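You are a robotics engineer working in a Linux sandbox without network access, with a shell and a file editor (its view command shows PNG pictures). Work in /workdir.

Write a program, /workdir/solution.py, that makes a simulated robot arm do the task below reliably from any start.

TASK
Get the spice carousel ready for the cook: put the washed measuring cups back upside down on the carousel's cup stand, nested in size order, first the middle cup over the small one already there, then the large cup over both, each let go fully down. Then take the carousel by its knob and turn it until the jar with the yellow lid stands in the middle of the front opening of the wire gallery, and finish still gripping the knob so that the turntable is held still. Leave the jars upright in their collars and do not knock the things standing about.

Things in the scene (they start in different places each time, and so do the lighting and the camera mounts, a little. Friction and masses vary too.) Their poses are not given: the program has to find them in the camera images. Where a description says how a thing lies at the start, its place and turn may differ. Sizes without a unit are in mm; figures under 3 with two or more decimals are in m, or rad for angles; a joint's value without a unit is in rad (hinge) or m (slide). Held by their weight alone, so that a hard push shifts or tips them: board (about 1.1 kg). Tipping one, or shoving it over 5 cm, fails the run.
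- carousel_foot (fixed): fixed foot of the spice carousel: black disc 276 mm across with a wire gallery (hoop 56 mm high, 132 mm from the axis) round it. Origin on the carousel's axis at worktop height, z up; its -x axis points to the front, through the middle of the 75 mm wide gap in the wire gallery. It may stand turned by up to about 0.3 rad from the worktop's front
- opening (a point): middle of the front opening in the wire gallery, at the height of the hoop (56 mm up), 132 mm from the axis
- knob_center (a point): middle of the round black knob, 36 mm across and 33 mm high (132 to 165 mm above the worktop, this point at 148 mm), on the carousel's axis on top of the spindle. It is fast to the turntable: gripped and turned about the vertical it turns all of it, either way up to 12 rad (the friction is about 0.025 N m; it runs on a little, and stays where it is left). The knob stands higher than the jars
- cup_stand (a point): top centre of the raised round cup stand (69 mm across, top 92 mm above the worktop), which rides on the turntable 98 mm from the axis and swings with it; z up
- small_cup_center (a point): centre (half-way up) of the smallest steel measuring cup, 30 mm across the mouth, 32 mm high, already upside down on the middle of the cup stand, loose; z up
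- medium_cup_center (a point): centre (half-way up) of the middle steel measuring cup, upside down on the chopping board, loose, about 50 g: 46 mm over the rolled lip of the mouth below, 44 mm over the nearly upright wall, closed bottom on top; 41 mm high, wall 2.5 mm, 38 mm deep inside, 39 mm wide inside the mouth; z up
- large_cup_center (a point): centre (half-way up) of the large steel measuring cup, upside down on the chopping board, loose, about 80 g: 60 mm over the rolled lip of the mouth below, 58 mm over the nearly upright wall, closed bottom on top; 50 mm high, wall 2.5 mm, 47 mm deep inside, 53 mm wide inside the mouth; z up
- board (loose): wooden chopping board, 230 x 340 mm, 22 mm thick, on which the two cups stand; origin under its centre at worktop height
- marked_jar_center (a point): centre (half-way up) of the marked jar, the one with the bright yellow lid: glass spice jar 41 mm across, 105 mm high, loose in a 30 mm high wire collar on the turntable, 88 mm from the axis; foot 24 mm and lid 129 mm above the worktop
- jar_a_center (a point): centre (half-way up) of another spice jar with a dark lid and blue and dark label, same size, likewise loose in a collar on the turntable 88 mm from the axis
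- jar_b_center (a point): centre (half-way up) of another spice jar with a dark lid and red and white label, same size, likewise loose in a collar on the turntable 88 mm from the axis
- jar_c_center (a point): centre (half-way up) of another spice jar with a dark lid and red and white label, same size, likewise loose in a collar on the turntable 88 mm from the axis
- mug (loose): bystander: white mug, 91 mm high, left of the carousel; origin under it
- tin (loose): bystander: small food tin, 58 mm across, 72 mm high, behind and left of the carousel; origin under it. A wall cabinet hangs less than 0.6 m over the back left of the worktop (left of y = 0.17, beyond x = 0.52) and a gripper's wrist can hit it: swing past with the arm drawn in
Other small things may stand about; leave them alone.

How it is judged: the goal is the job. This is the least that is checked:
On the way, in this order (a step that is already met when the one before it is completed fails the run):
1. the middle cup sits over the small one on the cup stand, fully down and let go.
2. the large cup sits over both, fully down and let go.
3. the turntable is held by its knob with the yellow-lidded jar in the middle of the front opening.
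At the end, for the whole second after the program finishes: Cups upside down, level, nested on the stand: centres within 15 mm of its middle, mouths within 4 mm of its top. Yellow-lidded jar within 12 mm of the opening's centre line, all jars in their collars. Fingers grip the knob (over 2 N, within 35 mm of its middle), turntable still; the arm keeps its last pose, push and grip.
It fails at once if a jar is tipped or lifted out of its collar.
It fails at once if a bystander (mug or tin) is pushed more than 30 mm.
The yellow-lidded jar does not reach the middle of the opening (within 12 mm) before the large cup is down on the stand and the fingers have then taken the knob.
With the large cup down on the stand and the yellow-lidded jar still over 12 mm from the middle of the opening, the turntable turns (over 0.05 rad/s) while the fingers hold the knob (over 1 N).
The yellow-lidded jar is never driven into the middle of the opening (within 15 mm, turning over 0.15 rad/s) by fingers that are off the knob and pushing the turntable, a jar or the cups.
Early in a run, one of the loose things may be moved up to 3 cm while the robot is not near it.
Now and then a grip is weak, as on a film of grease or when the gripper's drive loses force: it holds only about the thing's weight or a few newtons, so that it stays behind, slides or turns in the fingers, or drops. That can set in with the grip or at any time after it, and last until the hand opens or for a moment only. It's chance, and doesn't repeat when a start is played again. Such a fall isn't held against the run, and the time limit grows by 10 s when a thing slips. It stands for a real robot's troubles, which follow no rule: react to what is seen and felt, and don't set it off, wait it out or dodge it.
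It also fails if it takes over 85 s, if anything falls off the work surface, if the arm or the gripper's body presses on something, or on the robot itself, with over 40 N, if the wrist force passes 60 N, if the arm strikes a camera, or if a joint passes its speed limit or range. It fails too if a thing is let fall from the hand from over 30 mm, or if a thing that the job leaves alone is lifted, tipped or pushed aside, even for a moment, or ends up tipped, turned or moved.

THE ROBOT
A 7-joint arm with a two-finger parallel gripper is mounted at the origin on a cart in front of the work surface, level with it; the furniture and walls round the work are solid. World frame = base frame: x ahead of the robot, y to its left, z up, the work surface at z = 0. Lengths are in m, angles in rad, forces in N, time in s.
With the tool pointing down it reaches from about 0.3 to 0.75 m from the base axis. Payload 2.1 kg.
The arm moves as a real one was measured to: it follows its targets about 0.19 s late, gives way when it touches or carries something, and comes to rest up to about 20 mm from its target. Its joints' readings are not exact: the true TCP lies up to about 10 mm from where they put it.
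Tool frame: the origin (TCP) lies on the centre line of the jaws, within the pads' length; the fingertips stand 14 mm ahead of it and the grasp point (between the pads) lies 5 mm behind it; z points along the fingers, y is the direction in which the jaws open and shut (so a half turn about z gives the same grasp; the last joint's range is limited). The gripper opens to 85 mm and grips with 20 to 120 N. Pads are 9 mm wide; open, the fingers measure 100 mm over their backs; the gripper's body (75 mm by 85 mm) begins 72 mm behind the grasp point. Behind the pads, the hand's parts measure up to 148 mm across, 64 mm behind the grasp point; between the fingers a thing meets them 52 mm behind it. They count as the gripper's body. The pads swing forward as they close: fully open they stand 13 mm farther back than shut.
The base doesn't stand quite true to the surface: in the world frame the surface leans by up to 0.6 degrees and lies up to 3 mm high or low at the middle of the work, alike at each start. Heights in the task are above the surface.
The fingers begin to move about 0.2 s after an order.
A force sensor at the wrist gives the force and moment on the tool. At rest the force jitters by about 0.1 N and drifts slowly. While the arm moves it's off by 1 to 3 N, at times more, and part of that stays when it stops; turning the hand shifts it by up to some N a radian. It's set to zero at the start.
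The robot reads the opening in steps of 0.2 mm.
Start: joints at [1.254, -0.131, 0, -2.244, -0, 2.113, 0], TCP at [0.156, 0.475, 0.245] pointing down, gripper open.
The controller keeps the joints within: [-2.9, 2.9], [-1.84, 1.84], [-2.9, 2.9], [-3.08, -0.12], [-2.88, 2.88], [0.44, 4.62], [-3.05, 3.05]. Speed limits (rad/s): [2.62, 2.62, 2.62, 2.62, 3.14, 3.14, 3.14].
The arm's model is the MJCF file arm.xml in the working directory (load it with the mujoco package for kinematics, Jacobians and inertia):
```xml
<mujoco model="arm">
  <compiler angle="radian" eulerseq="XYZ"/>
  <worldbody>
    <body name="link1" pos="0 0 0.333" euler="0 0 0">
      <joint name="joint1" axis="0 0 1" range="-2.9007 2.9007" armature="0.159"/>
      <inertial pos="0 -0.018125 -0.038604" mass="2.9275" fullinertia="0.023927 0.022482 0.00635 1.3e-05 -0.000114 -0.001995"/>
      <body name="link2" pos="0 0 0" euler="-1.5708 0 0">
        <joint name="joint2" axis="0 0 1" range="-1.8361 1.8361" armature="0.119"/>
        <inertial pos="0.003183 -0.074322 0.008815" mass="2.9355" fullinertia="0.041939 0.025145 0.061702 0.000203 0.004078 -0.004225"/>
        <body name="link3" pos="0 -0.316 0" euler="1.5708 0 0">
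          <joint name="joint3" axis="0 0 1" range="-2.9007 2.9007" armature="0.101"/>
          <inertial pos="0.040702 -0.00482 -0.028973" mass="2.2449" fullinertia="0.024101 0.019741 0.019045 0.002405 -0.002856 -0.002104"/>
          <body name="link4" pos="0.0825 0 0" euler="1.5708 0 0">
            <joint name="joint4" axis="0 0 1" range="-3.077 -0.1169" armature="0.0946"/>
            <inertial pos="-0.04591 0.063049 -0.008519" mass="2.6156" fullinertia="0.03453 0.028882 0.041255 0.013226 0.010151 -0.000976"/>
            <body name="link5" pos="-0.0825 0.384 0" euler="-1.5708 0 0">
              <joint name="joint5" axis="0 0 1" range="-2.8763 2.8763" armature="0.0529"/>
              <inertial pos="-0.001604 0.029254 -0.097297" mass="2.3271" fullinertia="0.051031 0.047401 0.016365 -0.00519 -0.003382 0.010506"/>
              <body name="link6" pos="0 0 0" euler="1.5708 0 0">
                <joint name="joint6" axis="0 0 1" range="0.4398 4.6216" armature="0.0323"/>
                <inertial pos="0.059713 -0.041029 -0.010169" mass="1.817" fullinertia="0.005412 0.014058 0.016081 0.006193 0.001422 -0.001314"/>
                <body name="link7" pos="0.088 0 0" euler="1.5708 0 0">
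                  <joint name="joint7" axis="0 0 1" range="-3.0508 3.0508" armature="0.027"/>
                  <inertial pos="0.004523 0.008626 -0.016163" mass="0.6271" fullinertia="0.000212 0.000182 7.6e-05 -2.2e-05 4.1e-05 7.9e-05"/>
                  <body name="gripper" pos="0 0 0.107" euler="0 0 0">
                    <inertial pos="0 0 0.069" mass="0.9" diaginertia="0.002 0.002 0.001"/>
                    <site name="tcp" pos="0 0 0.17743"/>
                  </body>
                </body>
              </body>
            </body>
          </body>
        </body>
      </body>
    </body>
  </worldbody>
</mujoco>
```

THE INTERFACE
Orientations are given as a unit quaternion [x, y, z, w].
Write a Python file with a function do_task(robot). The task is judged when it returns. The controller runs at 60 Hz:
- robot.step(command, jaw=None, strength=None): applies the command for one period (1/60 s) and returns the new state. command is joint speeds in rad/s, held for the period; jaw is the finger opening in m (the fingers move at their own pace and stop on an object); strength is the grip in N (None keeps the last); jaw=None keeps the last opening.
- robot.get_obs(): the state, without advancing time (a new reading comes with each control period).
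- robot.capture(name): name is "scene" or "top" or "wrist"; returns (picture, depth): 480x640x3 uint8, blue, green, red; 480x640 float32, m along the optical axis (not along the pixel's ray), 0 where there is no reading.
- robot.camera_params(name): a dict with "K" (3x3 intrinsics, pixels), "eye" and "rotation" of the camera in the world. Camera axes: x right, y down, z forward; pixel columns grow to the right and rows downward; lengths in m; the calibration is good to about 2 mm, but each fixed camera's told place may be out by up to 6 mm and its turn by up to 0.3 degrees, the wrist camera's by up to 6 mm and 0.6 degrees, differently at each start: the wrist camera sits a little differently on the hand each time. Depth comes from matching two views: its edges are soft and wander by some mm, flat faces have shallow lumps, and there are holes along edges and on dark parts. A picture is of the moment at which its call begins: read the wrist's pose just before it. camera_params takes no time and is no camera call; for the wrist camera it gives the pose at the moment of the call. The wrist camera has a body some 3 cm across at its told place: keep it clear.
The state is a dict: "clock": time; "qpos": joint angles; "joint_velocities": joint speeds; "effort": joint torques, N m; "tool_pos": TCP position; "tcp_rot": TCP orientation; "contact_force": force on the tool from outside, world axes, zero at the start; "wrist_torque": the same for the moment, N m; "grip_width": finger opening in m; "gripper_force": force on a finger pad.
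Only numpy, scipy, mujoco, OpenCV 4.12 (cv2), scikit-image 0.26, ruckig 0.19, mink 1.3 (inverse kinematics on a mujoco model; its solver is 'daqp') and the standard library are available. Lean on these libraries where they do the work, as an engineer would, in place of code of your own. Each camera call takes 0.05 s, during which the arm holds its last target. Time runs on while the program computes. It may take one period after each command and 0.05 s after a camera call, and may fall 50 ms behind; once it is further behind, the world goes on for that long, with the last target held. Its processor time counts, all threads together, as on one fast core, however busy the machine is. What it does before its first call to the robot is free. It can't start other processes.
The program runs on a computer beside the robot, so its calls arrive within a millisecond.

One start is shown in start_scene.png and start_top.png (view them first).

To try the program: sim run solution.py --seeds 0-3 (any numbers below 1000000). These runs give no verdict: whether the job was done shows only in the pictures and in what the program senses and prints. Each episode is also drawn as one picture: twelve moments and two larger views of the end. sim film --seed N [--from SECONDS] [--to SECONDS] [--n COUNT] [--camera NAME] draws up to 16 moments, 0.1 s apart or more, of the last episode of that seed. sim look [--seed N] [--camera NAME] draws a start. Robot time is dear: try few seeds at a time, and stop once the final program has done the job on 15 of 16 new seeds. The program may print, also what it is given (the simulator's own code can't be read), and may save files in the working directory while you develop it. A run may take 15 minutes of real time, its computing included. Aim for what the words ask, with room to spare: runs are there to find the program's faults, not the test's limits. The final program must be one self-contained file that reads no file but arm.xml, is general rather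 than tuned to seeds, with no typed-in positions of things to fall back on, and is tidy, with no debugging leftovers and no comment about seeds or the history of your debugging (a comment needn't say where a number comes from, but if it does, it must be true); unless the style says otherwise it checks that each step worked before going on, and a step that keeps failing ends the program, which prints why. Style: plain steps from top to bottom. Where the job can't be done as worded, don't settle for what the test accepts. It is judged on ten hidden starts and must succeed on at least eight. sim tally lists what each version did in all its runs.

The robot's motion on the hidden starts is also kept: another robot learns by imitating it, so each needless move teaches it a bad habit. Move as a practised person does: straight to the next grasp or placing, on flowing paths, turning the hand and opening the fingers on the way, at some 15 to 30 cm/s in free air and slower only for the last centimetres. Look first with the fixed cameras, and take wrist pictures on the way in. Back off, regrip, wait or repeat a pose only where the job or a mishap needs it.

View /workdir/start_scene.png

View /workdir/start_top.png

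```bash
cd /workdir; ls -la; sim --help; sim run --help; sim look --help; sim film --help; nproc; python -V
```

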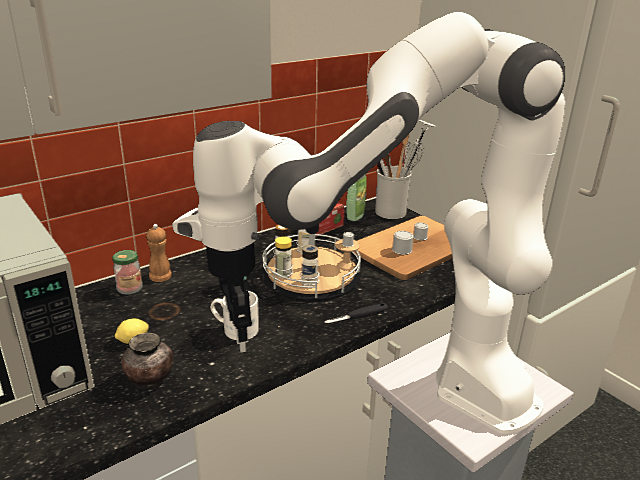

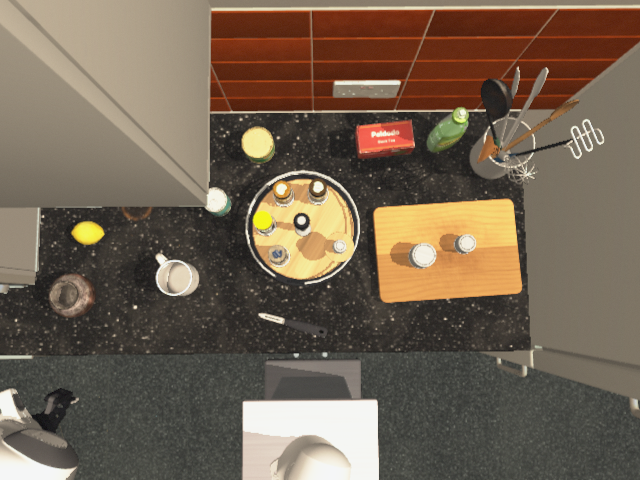

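```text
total 908
drwxr-xr-x  3 agent agent   4096 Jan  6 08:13 .
drwxr-xr-x 23 root  root    4096 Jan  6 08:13 ..
-rw-r--r--  1 agent agent   2520 Jan  1  1970 arm.xml
drwxr-xr-x  2 agent agent   4096 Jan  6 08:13 pics
-rw-r--r--  1 agent agent 439429 Jan  1  1970 start_scene.png
-rw-r--r--  1 agent agent 467312 Jan  1  1970 start_top.png
usage: sim [-h] {run,look,film,tally} ...

positional arguments:
  {run,look,film,tally}

options:
  -h, --help            show this help message and exit
usage: sim run [-h] [--seeds SEEDS] [--film] program

positional arguments:
  program

options:
  -h, --help     show this help message and exit
  --seeds SEEDS
  --film
usage: sim look [-h] [--seed SEED] [--camera CAMERA]

options:
  -h, --help       show this help message and exit
  --seed SEED
  --camera CAMERA
usage: sim film [-h] [--seed SEED] [--from START] [--to STOP] [--n N]
                [--camera CAMERA]

options:
  -h, --help       show this help message and exit
  --seed SEED
  --from START
  --to STOP
  --n N
  --camera CAMERA
4
Python 3.13.15
```

```bash
cd /workdir; mkdir -p data; cat > probe.py <<'E'
import numpy as np, pickle, time, os
def do_task(robot):
    d={}
    for n in ("top","scene","wrist"):
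        p=robot.camera_params(n); im,dp=robot.capture(n); d[n]=(im,dp,p)
    d['top2']=robot.capture('top')
    d['obs']=robot.get_obs()
    k=len([f for f in os.listdir('data') if f.startswith('p')])
    pickle.dump(d,open(f'data/p{k}_{os.getpid()}.pkl','wb'))
    print(k,os.getpid(),d['obs'],[d[n][2] for n in ("top","scene","wrist")])
E
time sim run probe.py --seeds 0-5; ls data pics; sim tally
```

```text
seed 0: ran (1.5 s)
  peaks (forces smoothed over 0.04 s; joint_speed as a share of its limit): {'wrist_N': 0.06, 'joint_speed': 0.0}
  printed:
    0 924 {'clock': 0.2, 'qpos': array([ 1.25399869e+00, -1.26605655e-01, -5.56674115e-07, -2.24958252e+00,
           -1.52539344e-06,  2.11216282e+00, -1.94197581e-06]), 'joint_velocities': array([ 5.70654702e-05, -1.00015589e-04,  1.04124171e-03,  1.42497287e-03,
            9.90180861e-04, -3.95057783e-04,  3.32231402e-04]), 'effort': array([ 2.66750343e-01, -2.77553328e+01,  9.95500124e-02,  2.43408412e+01,
            7.65553496e-01,  2.76126555e+00,  2.34745207e-02]), 'tool_pos': array([0.15484853, 0.47232902, 0.24034072]), 'tcp_rot': array([ 0.80977921,  0.5867098 , -0.00437818,  0.00317287]), 'contact_force': array([-0.15308393, -0.02737559, -0.18680239]), 'wrist_torque': array([0.00890311, 0.0033462 , 0.00405306]), 'gripper_force': 0.0, 'grip_width': 0.08534399999999999} [{'K': array([[595.62627933,   0.        , 319.28376052],
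           [  0.        , 595.62627933, 237.11188429],
           [  0.        ,   0.        ,   1.        ]]), 'eye': array([ 0.39252486, -0.00821553,  1.41683249]), 'rotation': array([ 0.70681586, -0.7048303 ,  0.04354783, -0.04158346])}, {'K': array([[592.85321827,   0.        , 321.78698353],
           [  0.        , 592.85321827, 239.46118795],
           [  0.        ,   0.        ,   1.        ]]), 'eye': array([-0.56653054,  0.84565376,  0.82541932]), 'rotation': array([-0.35141416,  0.77803654, -0.46697958,  0.23042852])}, {'K': array([[467.59769267,   0.        , 314.92948998],
           [  0.        , 467.59769267, 241.19999333],
           [  0.        ,   0.        ,   1.        ]]), 'eye': array([0.12208539, 0.41566587, 0.39792485]), 'rotation': array([0.15716402, 0.98122547, 0.11033063, 0.01797792])}]
seed 1: ran (1.5 s)
  peaks (forces smoothed over 0.04 s; joint_speed as a share of its limit): {'wrist_N': 0.06, 'joint_speed': 0.0}
  printed:
    2 927 {'clock': 0.2, 'qpos': array([ 1.25399895e+00, -1.26603672e-01, -1.78396936e-06, -2.24958859e+00,
            4.53203588e-07,  2.11216164e+00,  3.51862448e-07]), 'joint_velocities': array([ 0.00029601,  0.00047543,  0.00043496,  0.00077748,  0.00012975,
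           -0.00020315,  0.0001439 ]), 'effort': array([  0.2755816 , -27.72433471,   0.12716283,  24.35838371,
             0.68971862,   2.75431691,  -0.04536211]), 'tool_pos': array([0.15484765, 0.4723261 , 0.24033687]), 'tcp_rot': array([ 0.80978045,  0.58670806, -0.00438246,  0.00317484]), 'contact_force': array([-0.00840703, -0.06991764, -0.12049159]), 'wrist_torque': array([ 0.0099277 , -0.00572175, -0.00410264]), 'gripper_force': 0.0, 'grip_width': 0.08534399999999999} [{'K': array([[595.62627933,   0.        , 319.28376052],
           [  0.        , 595.62627933, 237.11188429],
           [  0.        ,   0.        ,   1.        ]]), 'eye': array([ 0.39234502, -0.01891094,  1.41235825]), 'rotation': array([-0.69953888,  0.71297669, -0.03627973,  0.03151785])}, {'K': array([[592.85321827,   0.        , 321.78698353],
           [  0.        , 592.85321827, 239.46118795],
           [  0.        ,   0.        ,   1.        ]]), 'eye': array([-0.55038629,  0.86404154,  0.82822716]), 'rotation': array([-0.36824156,  0.76991667, -0.46748852,  0.23039305])}, {'K': array([[467.59769267,   0.        , 314.92948998],
           [  0.        , 467.59769267, 241.19999333],
           [  0.        ,   0.        ,   1.        ]]), 'eye': array([0.12208845, 0.41566462, 0.39792904]), 'rotation': array([0.15716402, 0.98122547, 0.11033063, 0.01797792])}]
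seed 2: ran (1.5 s)
  peaks (forces smoothed over 0.04 s; joint_speed as a share of its limit): {'wrist_N': 0.06, 'joint_speed': 0.0}
  printed:
    3 928 {'clock': 0.2, 'qpos': array([ 1.25400046e+00, -1.26607552e-01, -4.99211893e-07, -2.24958348e+00,
           -2.59590414e-06,  2.11216267e+00,  2.95211951e-07]), 'joint_velocities': array([ 7.06738010e-05,  3.14229762e-04,  4.52856353e-04,  6.13990641e-04,
            3.14113408e-04, -2.97953064e-04, -3.19435314e-04]), 'effort': array([ 2.26305297e-01, -2.76346422e+01,  2.13259322e-01,  2.43603584e+01,
            6.64285200e-01,  2.69712116e+00,  9.06924572e-04]), 'tool_pos': array([0.15484779, 0.47232898, 0.24034121]), 'tcp_rot': array([ 0.80977917,  0.58670987, -0.00437759,  0.00317302]), 'contact_force': array([-0.06645683, -0.12500141, -0.21121216]), 'wrist_torque': array([-0.01979535, -0.00209718, -0.00426035]), 'gripper_force': 0.0, 'grip_width': 0.08534399999999999} [{'K': array([[595.62627933,   0.        , 319.28376052],
           [  0.        , 595.62627933, 237.11188429],
           [  0.        ,   0.        ,   1.        ]]), 'eye': array([ 0.37833446, -0.02640454,  1.44109928]), 'rotation': array([-0.69538393,  0.71625051, -0.04013578,  0.04260887])}, {'K': array([[592.85321827,   0.        , 321.78698353],
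           [  0.        , 592.85321827, 239.46118795],
           [  0.        ,   0.        ,   1.        ]]), 'eye': array([-0.57127953,  0.845363  ,  0.83396565]), 'rotation': array([-0.3677398 ,  0.77133948, -0.46779423,  0.22576845])}, {'K': array([[467.59769267,   0.        , 314.92948998],
           [  0.        , 467.59769267, 241.19999333],
           [  0.        ,   0.        ,   1.        ]]), 'eye': array([0.12209666, 0.41566872, 0.39793239]), 'rotation': array([0.15716402, 0.98122547, 0.11033063, 0.01797792])}]
seed 3: ran (1.5 s)
  peaks (forces smoothed over 0.04 s; joint_speed as a share of its limit): {'wrist_N': 0.06, 'joint_speed': 0.0}
  printed:
    1 930 {'clock': 0.2, 'qpos': array([ 1.25399684e+00, -1.26605748e-01, -1.41758745e-06, -2.24958330e+00,
           -1.27111880e-07,  2.11216161e+00, -7.72081875e-07]), 'joint_velocities': array([ 3.14217028e-04, -7.49027034e-05,  1.43832570e-04,  1.13782422e-03,
            4.32294761e-04, -4.34812452e-04,  5.23189063e-06]), 'effort': array([  0.26569229, -27.7279397 ,   0.16975848,  24.37197104,
             0.70220119,   2.80052668,   0.04176023]), 'tool_pos': array([0.15484933, 0.47232806, 0.24034031]), 'tcp_rot': array([ 0.80978055,  0.58670794, -0.00437934,  0.0031729 ]), 'contact_force': array([ 0.09562256, -0.15227158,  0.09640558]), 'wrist_torque': array([-0.00326223, -0.00932066, -0.00283597]), 'gripper_force': 0.0, 'grip_width': 0.08534399999999999} [{'K': array([[595.62627933,   0.        , 319.28376052],
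           [  0.        , 595.62627933, 237.11188429],
           [  0.        ,   0.        ,   1.        ]]), 'eye': array([ 0.39363388, -0.02683605,  1.43616644]), 'rotation': array([-0.70170358,  0.71059064, -0.03578003,  0.03732052])}, {'K': array([[592.85321827,   0.        , 321.78698353],
           [  0.        , 592.85321827, 239.46118795],
           [  0.        ,   0.        ,   1.        ]]), 'eye': array([-0.56176876,  0.85704376,  0.83831057]), 'rotation': array([-0.37798392,  0.76446132, -0.47227784,  0.22289165])}, {'K': array([[467.59769267,   0.        , 314.92948998],
           [  0.        , 467.59769267, 241.19999333],
           [  0.        ,   0.        ,   1.        ]]), 'eye': array([0.12208866, 0.41566618, 0.39792756]), 'rotation': array([0.15716402, 0.98122547, 0.11033063, 0.01797792])}]
seed 4: ran (1.5 s)
  peaks (forces smoothed over 0.04 s; joint_speed as a share of its limit): {'wrist_N': 0.06, 'joint_speed': 0.0}
  printed:
    4 970 {'clock': 0.2, 'qpos': array([ 1.25399942e+00, -1.26606109e-01, -3.96857599e-08, -2.24958401e+00,
           -1.92431292e-06,  2.11216212e+00, -1.96413255e-06]), 'joint_velocities': array([ 0.00019961, -0.00010079,  0.00032285,  0.00050137,  0.00026709,
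           -0.00164697, -0.00012324]), 'effort': array([  0.26058471, -27.81481538,   0.11710486,  24.41260548,
             0.70798699,   2.70502611,   0.02931885]), 'tool_pos': array([0.15484778, 0.47232844, 0.2403402 ]), 'tcp_rot': array([ 0.80977878,  0.5867104 , -0.00437877,  0.00317355]), 'contact_force': array([ 0.16543607, -0.03248056, -0.14752392]), 'wrist_torque': array([-0.00312753, -0.00126862, -0.01023683]), 'gripper_force': 0.0, 'grip_width': 0.08534399999999999} [{'K': array([[595.62627933,   0.        , 319.28376052],
           [  0.        , 595.62627933, 237.11188429],
           [  0.        ,   0.        ,   1.        ]]), 'eye': array([ 0.39456834, -0.02070786,  1.40897956]), 'rotation': array([-0.69420825,  0.71715234, -0.04609183,  0.04053355])}, {'K': array([[592.85321827,   0.        , 321.78698353],
           [  0.        , 592.85321827, 239.46118795],
           [  0.        ,   0.        ,   1.        ]]), 'eye': array([-0.55539332,  0.86786576,  0.84982994]), 'rotation': array([-0.36890906,  0.77259065, -0.46668175,  0.22185116])}, {'K': array([[467.59769267,   0.        , 314.92948998],
           [  0.        , 467.59769267, 241.19999333],
           [  0.        ,   0.        ,   1.        ]]), 'eye': array([0.12208704, 0.41566302, 0.39792948]), 'rotation': array([0.15716402, 0.98122547, 0.11033063, 0.01797792])}]
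seed 5: ran (1.5 s)
  peaks (forces smoothed over 0.04 s; joint_speed as a share of its limit): {'wrist_N': 0.06, 'joint_speed': 0.0}
  printed:
    5 973 {'clock': 0.2, 'qpos': array([ 1.25400107e+00, -1.26606342e-01, -3.24027869e-07, -2.24958394e+00,
            3.69559544e-07,  2.11216212e+00, -1.27790406e-06]), 'joint_velocities': array([-2.87162425e-04,  1.30468563e-03, -8.89660140e-05,  9.32882015e-04,
            7.06314544e-04, -6.65950562e-04,  2.30719928e-04]), 'effort': array([ 2.38702227e-01, -2.77336602e+01,  1.17515922e-01,  2.43638977e+01,
            7.32101857e-01,  2.78381745e+00,  1.69023375e-02]), 'tool_pos': array([0.15484672, 0.47232885, 0.24034035]), 'tcp_rot': array([ 0.80977893,  0.58671019, -0.00437922,  0.00317266]), 'contact_force': array([ 0.01532834, -0.11463519,  0.16306092]), 'wrist_torque': array([-0.00607282, -0.01429446,  0.00192369]), 'gripper_force': 0.0, 'grip_width': 0.08534399999999999} [{'K': array([[595.62627933,   0.        , 319.28376052],
           [  0.        , 595.62627933, 237.11188429],
           [  0.        ,   0.        ,   1.        ]]), 'eye': array([ 0.36869442, -0.02049121,  1.43873524]), 'rotation': array([-0.69868138,  0.71255004, -0.04670634,  0.04399175])}, {'K': array([[592.85321827,   0.        , 321.78698353],
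           [  0.        , 592.85321827, 239.46118795],
           [  0.        ,   0.        ,   1.        ]]), 'eye': array([-0.5596404 ,  0.87331492,  0.8267242 ]), 'rotation': array([-0.36300808,  0.76610363, -0.47515729,  0.23566058])}, {'K': array([[467.59769267,   0.        , 314.92948998],
           [  0.        , 467.59769267, 241.19999333],
           [  0.        ,   0.        ,   1.        ]]), 'eye': array([0.12209483, 0.41566953, 0.39792976]), 'rotation': array([0.15716402, 0.98122547, 0.11033063, 0.01797792])}]
6 run
data:
p0_924.pkl
p1_930.pkl
p2_927.pkl
p3_928.pkl
p4_970.pkl
p5_973.pkl

pics:
version 1, probe.py: 6 runs, on seeds 0-5; peak wrist force 0 N, highest fall 0 mm, largest shift of a thing to be left alone 0 mm
The program as it stands hasn't run.

real	0m23.354s
user	0m0.029s
sys	0m0.004s
```

```bash
cd /workdir; cat > viz.py <<'E'
import numpy as np,pickle,glob,cv2
from scipy.spatial.transform import Rotation as R
def cloud(dp,p):
    v,u=np.mgrid[:480,:640];K=p['K']
    c=np.stack([(u-K[0,2])/K[0,0]*dp,(v-K[1,2])/K[1,1]*dp,dp],-1)
    return c@R.from_quat(p['rotation']).as_matrix().T+p['eye']
if __name__=='__main__':
  rows=[]
  for f in sorted(glob.glob('data/p*.pkl')):
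    d=pickle.load(open(f,'rb'));im,dp,p=d['top'];P=cloud(dp,p)
    h=cv2.applyColorMap(np.clip((P[...,2]+.01)/.19*255,0,255).astype('u1'),cv2.COLORMAP_TURBO);h[dp==0]=0
    s=np.s_[140:330,220:540]
    rows.append(np.hstack([cv2.resize(x[s],None,fx=3,fy=3,interpolation=cv2.INTER_CUBIC if x is im else 0) for x in(im,h)]))
  cv2.imwrite('a.png',np.vstack(rows[:3]));cv2.imwrite('b.png',np.vstack(rows[3:]))
  cv2.imwrite('c.png',np.hstack([d['wrist'][0],d['scene'][0]]))
E
python viz.py
```

View /workdir/a.png

View /workdir/b.png

View /workdir/c.png

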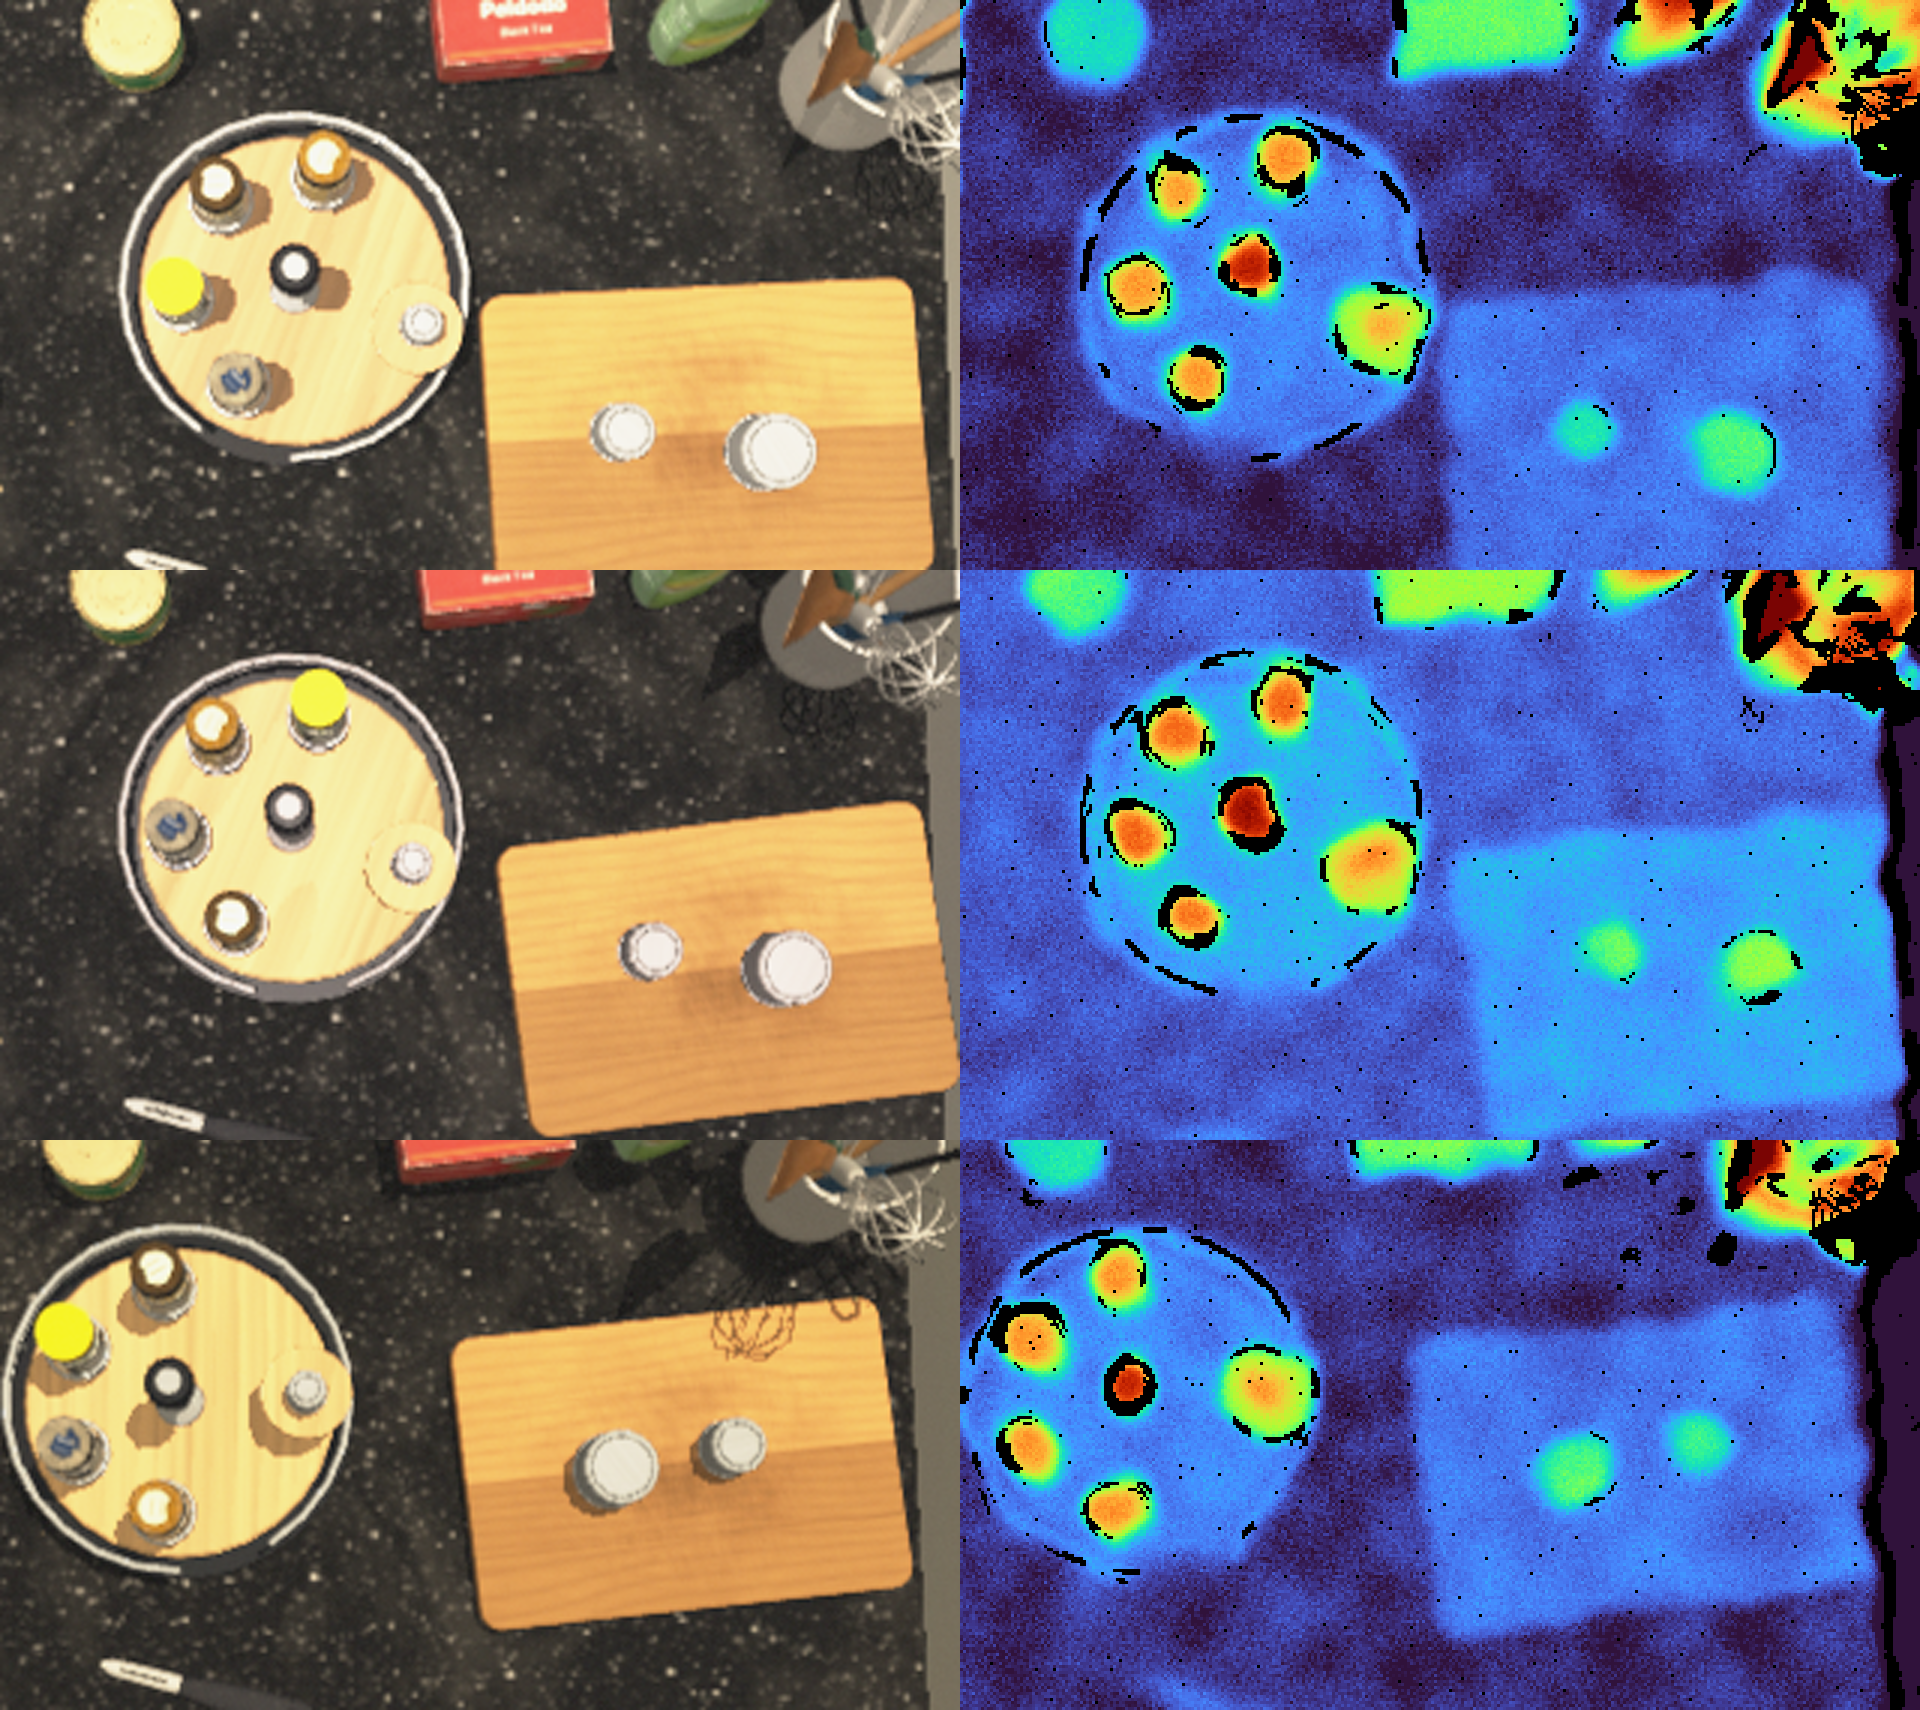

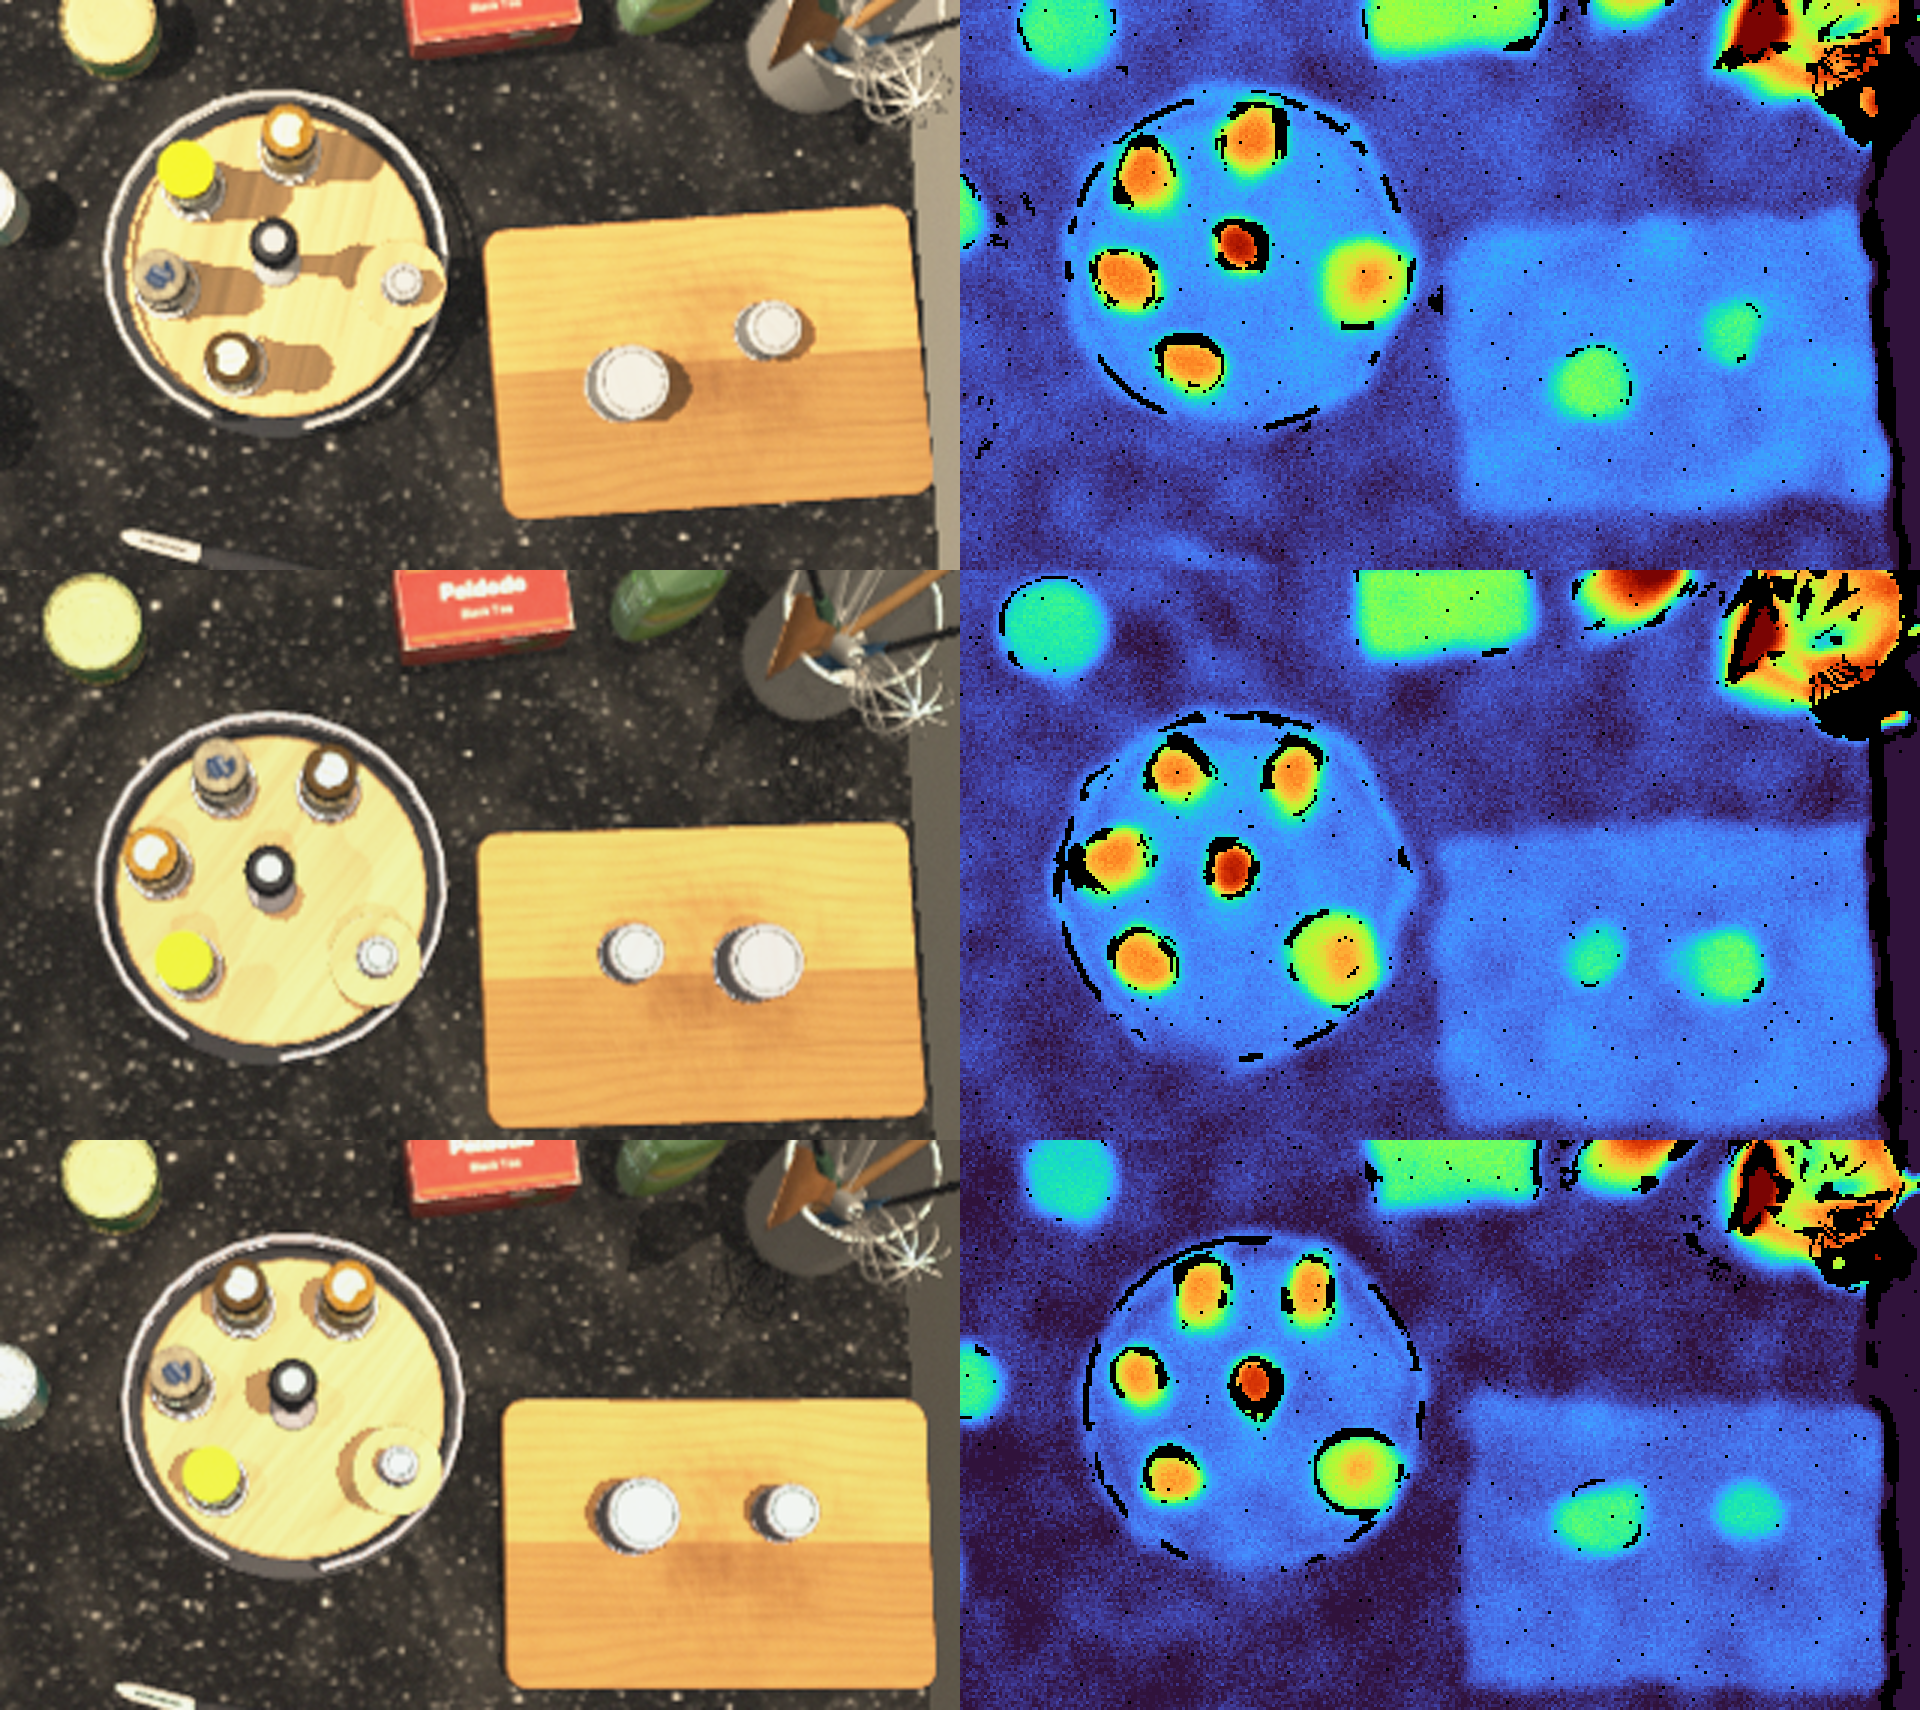

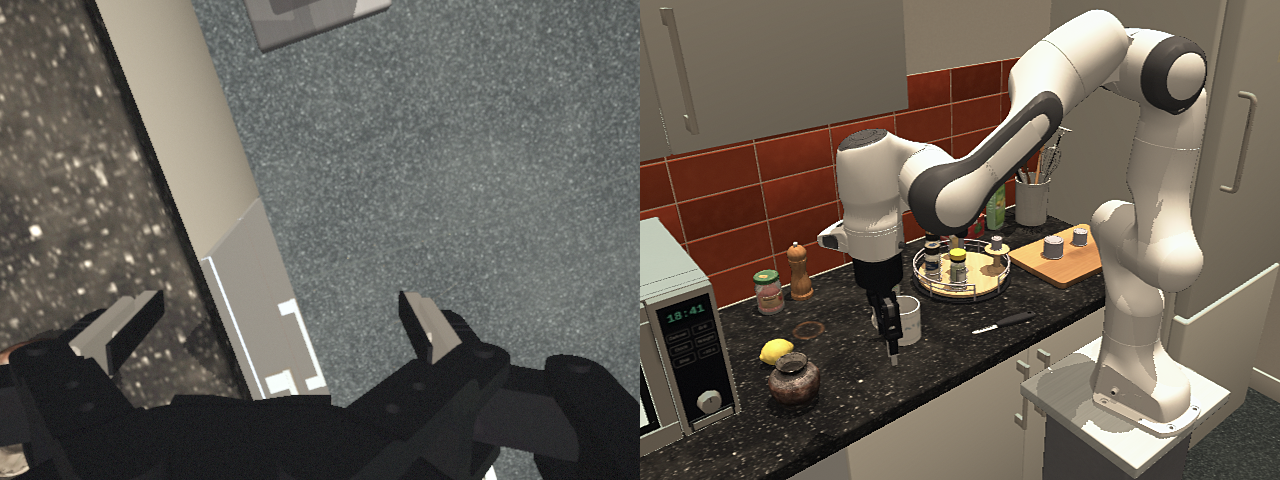

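```bash
cd /workdir; cat > v2.py <<'E'
from viz import *
rows=[]
for f in sorted(glob.glob('data/p*.pkl')):
    d=pickle.load(open(f,'rb'));im,dp,p=d['wrist'];o=d['obs']
    Rt=R.from_quat(o['tcp_rot']).as_matrix()
    print(Rt.T@(p['eye']-o['tool_pos']),(R.from_matrix(Rt).inv()*R.from_quat(p['rotation'])).as_matrix().round(4).tolist())
    h=cv2.applyColorMap(np.clip((dp-.08)/.12*255,0,255).astype('u1'),cv2.COLORMAP_TURBO);h[dp==0]=0
    s=np.s_[260:400,30:510]
    rows.append(np.hstack([cv2.resize(x[s],None,fx=2,fy=2,interpolation=cv2.INTER_CUBIC if x is im else 0) for x in(im,h)]))
    im,dp,p=d['scene'];P=cloud(dp,p)
    print('cab',P[100,100].round(3),P[85,260].round(3),P[120,100].round(3))
    im,dp,p=d['top'];P=cloud(dp,p)
    print('top',P[190,190].round(3),P[100,190].round(3),'fridge',P[250,560].round(3),P[300,600].round(3), 'ut',P[135,585].round(3),P[170,520].round(3))
cv2.imwrite('a.png',np.vstack(rows))
E
python v2.py
```

View /workdir/a.png

```text
[-0.06575033 -0.01348073 -0.15688231] [[0.0009, 0.9725, 0.2327], [-1.0, 0.0008, 0.0008], [0.0006, -0.2327, 0.9725]]
cab [0.522 0.463 0.569] [ 0.847 -0.109  0.45 ] [0.524 0.469 0.533]
top [0.543 0.154 0.672] [0.648 0.149 0.709] fridge [ 0.538 -0.602 -0.034] [ 0.413 -0.604  0.156] ut [ 0.776 -0.597  0.141] [ 0.393 -0.008  1.417]
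[-0.06574875 -0.01347868 -0.1568853 ] [[0.0009, 0.9725, 0.2327], [-1.0, 0.0008, 0.0008], [0.0006, -0.2327, 0.9725]]
cab [0.532 0.51  0.568] [0.563 0.147 0.544] [0.542 0.513 0.529]
top [0.543 0.149 0.638] [0.66  0.145 0.663] fridge [ 0.503 -0.603  0.007] [ 0.384 -0.607  0.188] ut [ 0.394 -0.027  1.436] [ 0.394 -0.027  1.436]
[-0.0657491  -0.01347752 -0.15688975] [[0.0009, 0.9725, 0.2327], [-1.0, 0.0008, 0.0008], [0.0006, -0.2327, 0.9725]]
cab [0.522 0.519 0.571] [0.527 0.178 0.546] [0.527 0.524 0.534]
top [0.545 0.158 0.569] [0.673 0.156 0.582] fridge [ 0.486 -0.601  0.004] [ 0.37  -0.603  0.185] ut [ 0.392 -0.019  1.412] [ 0.392 -0.019  1.412]
[-0.06574379 -0.01347007 -0.15688949] [[0.0009, 0.9725, 0.2327], [-1.0, 0.0008, 0.0008], [0.0006, -0.2327, 0.9725]]
cab [0.523 0.485 0.563] [ 0.837 -0.066  0.455] [0.517 0.493 0.529]
top [0.547 0.155 0.618] [0.67  0.149 0.64 ] fridge [ 0.498 -0.604  0.007] [ 0.376 -0.595  0.212] ut [ 0.715 -0.578  0.243] [ 0.378 -0.026  1.441]
[-0.06575205 -0.01347777 -0.15688732] [[0.0009, 0.9725, 0.2327], [-1.0, 0.0008, 0.0008], [0.0006, -0.2327, 0.9725]]
cab [0.53  0.507 0.572] [-0.555  0.868  0.85 ] [0.524 0.515 0.537]
top [0.568 0.15  0.588] [0.703 0.152 0.576] fridge [ 0.516 -0.594  0.032] [ 0.397 -0.597  0.2  ] ut [ 0.395 -0.021  1.409] [ 0.683 -0.475  0.143]
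[-0.06574345 -0.01347154 -0.15688754] [[0.0009, 0.9725, 0.2327], [-1.0, 0.0008, 0.0008], [0.0006, -0.2327, 0.9725]]
cab [0.541 0.514 0.589] [0.539 0.169 0.569] [0.539 0.521 0.554]
top [0.541 0.152 0.635] [0.661 0.148 0.658] fridge [ 0.507 -0.594  0.044] [ 0.386 -0.606  0.2  ] ut [ 0.725 -0.58   0.247] [ 0.677 -0.476  0.146]
```

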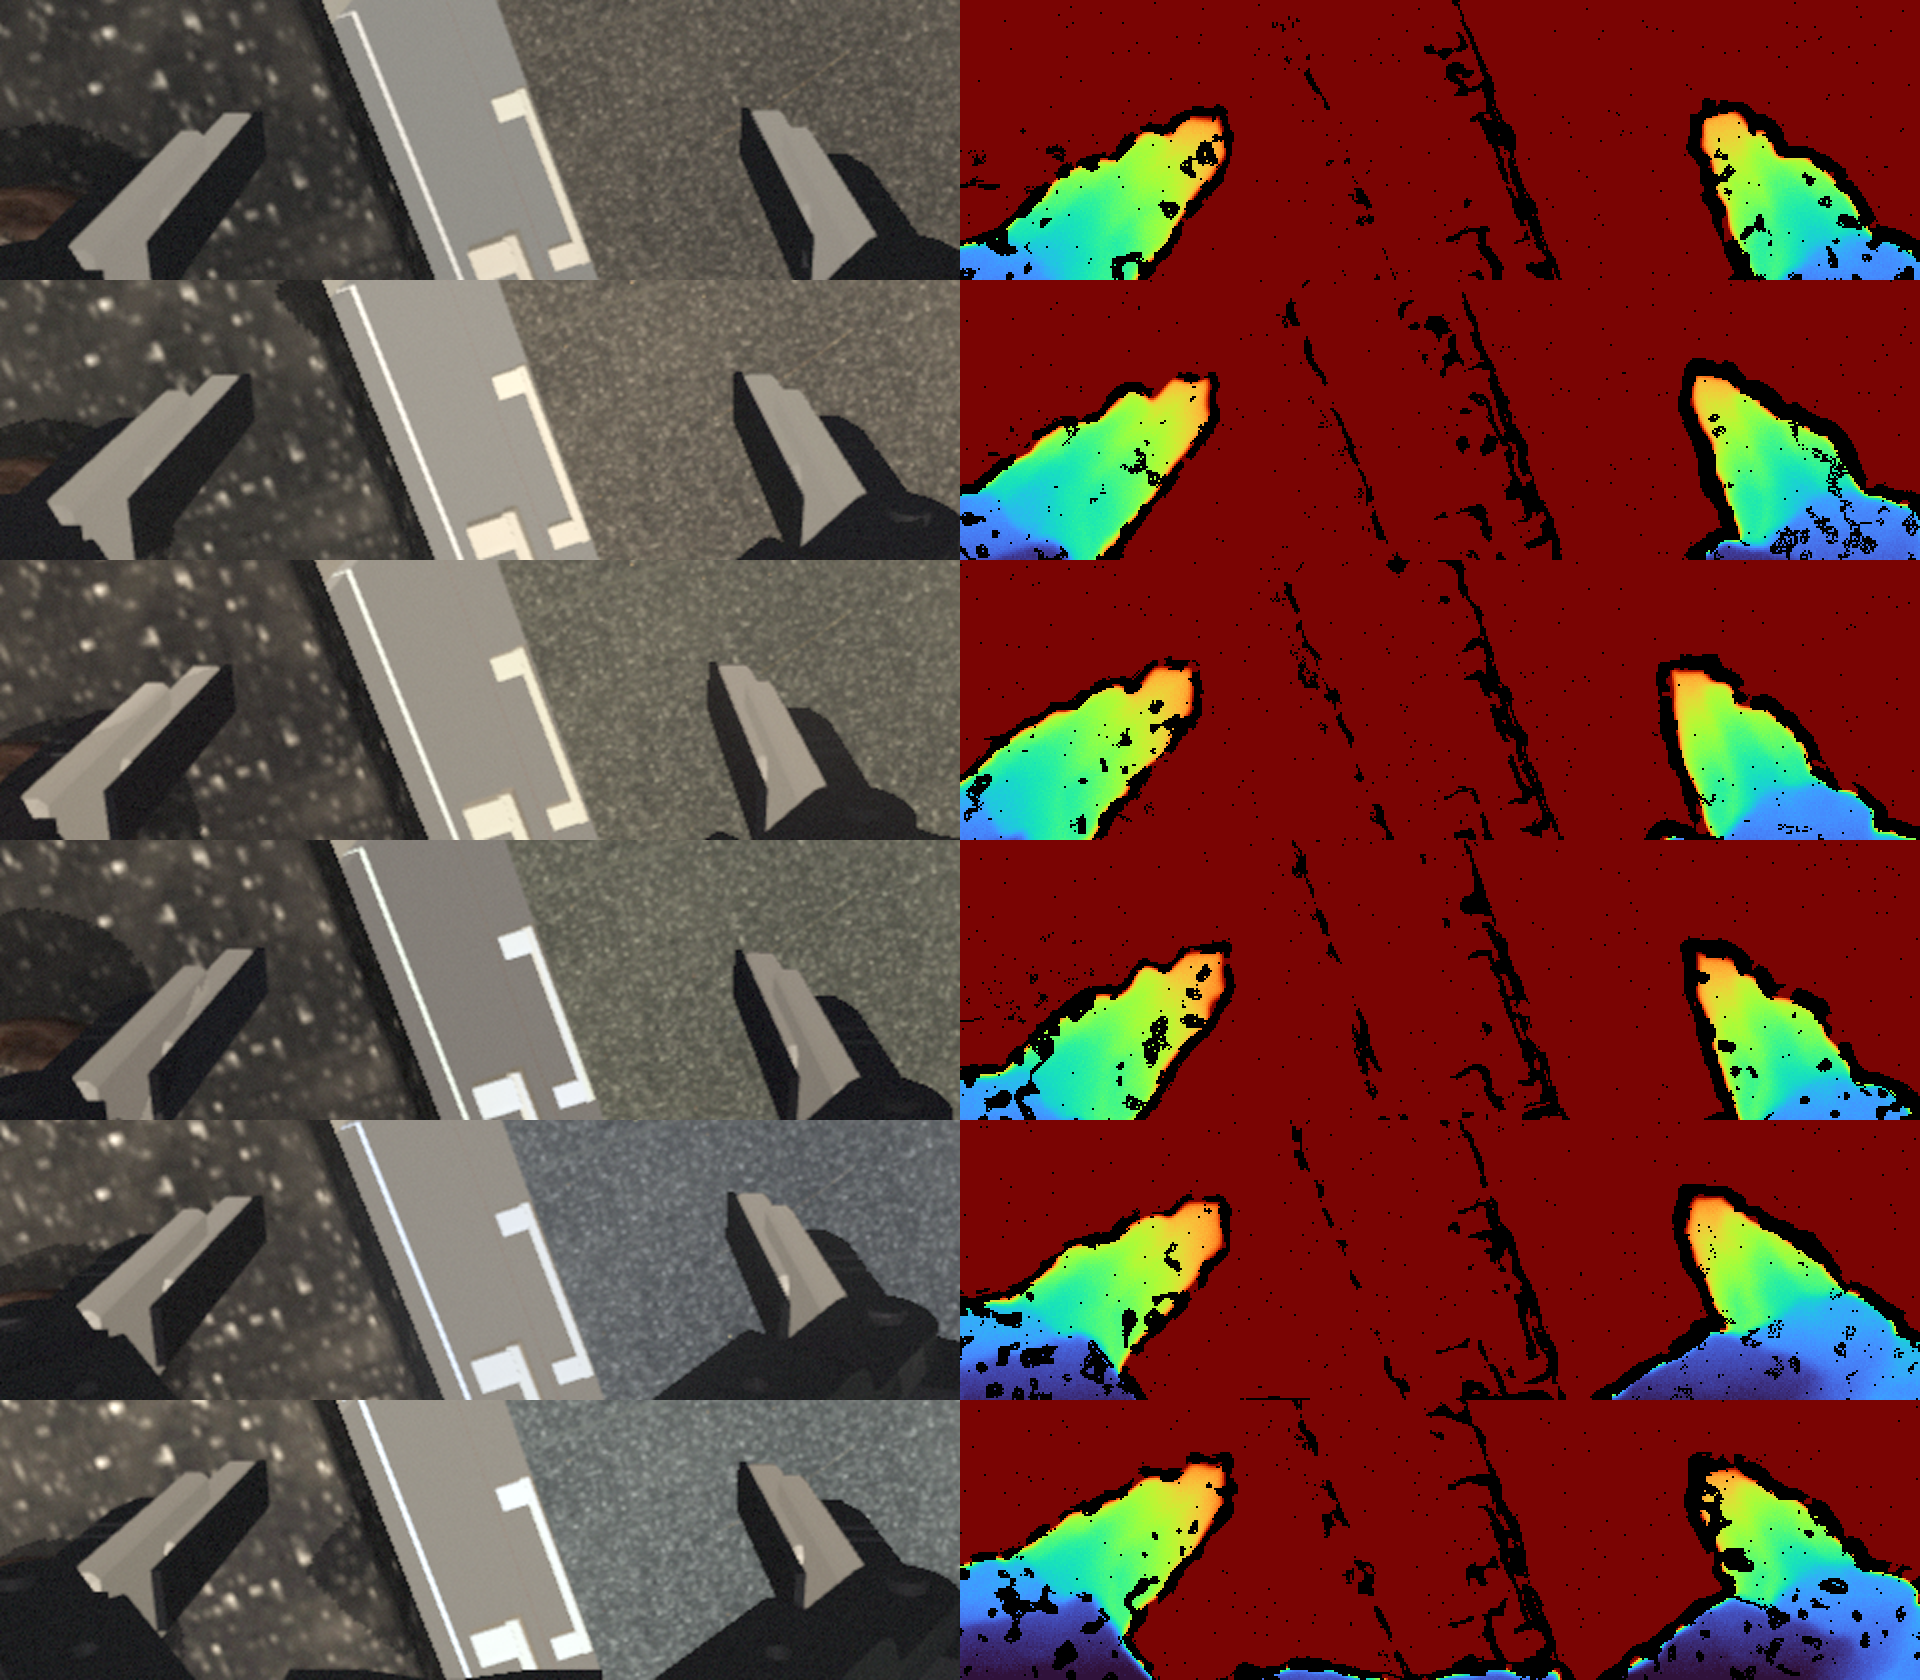

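```bash
cd /workdir; cat > v3.py <<'E'
from viz import *
for f in sorted(glob.glob('data/p*.pkl')):
    d=pickle.load(open(f,'rb'));im,dp,p=d['top'];P=cloud(dp,p)
    hsv=cv2.cvtColor(im,cv2.COLOR_BGR2HSV).astype(int)
    m=(hsv[...,0]>=27)&(hsv[...,0]<=35)&(hsv[...,1]>150)&(hsv[...,2]>150)
    n,l,st,c=cv2.connectedComponentsWithStats(m.astype('u1'))
    for i in range(1,n):
        if st[i,4]>30: 
            k=(l==i)&(dp>0);print(' yel',st[i,4],np.median(P[k],0).round(3),np.median(hsv[k],0),np.median(im[k],0))
    print('board',hsv[260,500],hsv[295,420], 'table z',np.median(P[300:340,200:250,2]).round(4),np.median(P[170:195,380:450,2]).round(4))
E
python v3.py
```

```text
 yel 272 [0.554 0.079 0.119] [ 30. 179. 247.] [ 74. 247. 247.]
 yel 357 [0.555 0.529 0.045] [ 29. 169. 247.] [ 83. 242. 247.]
board [ 23 128 247] [ 17 150 236] table z -0.0068 -0.0031
 yel 272 [ 0.651 -0.042  0.127] [ 30. 176. 247.] [ 77. 247. 247.]
 yel 255 [0.546 0.518 0.059] [ 28. 172. 246.] [ 80. 235. 246.]
board [ 18 144 242] [ 15 155 221] table z 0.0074 0.0117
 yel 285 [0.591 0.138 0.123] [ 30. 215. 247.] [ 39. 244. 247.]
 yel 274 [0.548 0.532 0.047] [ 28. 178. 246.] [ 75. 235. 246.]
board [ 16 158 224] [ 16 159 225] table z -0.0043 -0.0001
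 yel 276 [0.627 0.058 0.125] [ 30. 205. 247.] [ 48. 247. 247.]
 yel 285 [0.554 0.531 0.057] [ 29. 170. 247.] [ 82. 243. 247.]
board [ 16 155 234] [ 17 151 239] table z 0.0009 0.0054
 yel 371 [0.546 0.524 0.047] [ 30.  175.5 241. ] [ 75.5 241.  241. ]
 yel 283 [0.484 0.053 0.122] [ 30. 185. 244.] [ 67. 244. 241.]
board [ 22 139 241] [ 17 153 239] table z -0.0003 0.0012
 yel 350 [0.55  0.523 0.043] [ 30. 176. 242.] [ 75. 241. 242.]
 yel 269 [0.507 0.038 0.114] [ 31. 176. 245.] [ 76. 245. 242.]
board [ 23 139 242] [ 16 158 237] table z -0.0062 -0.0038
```

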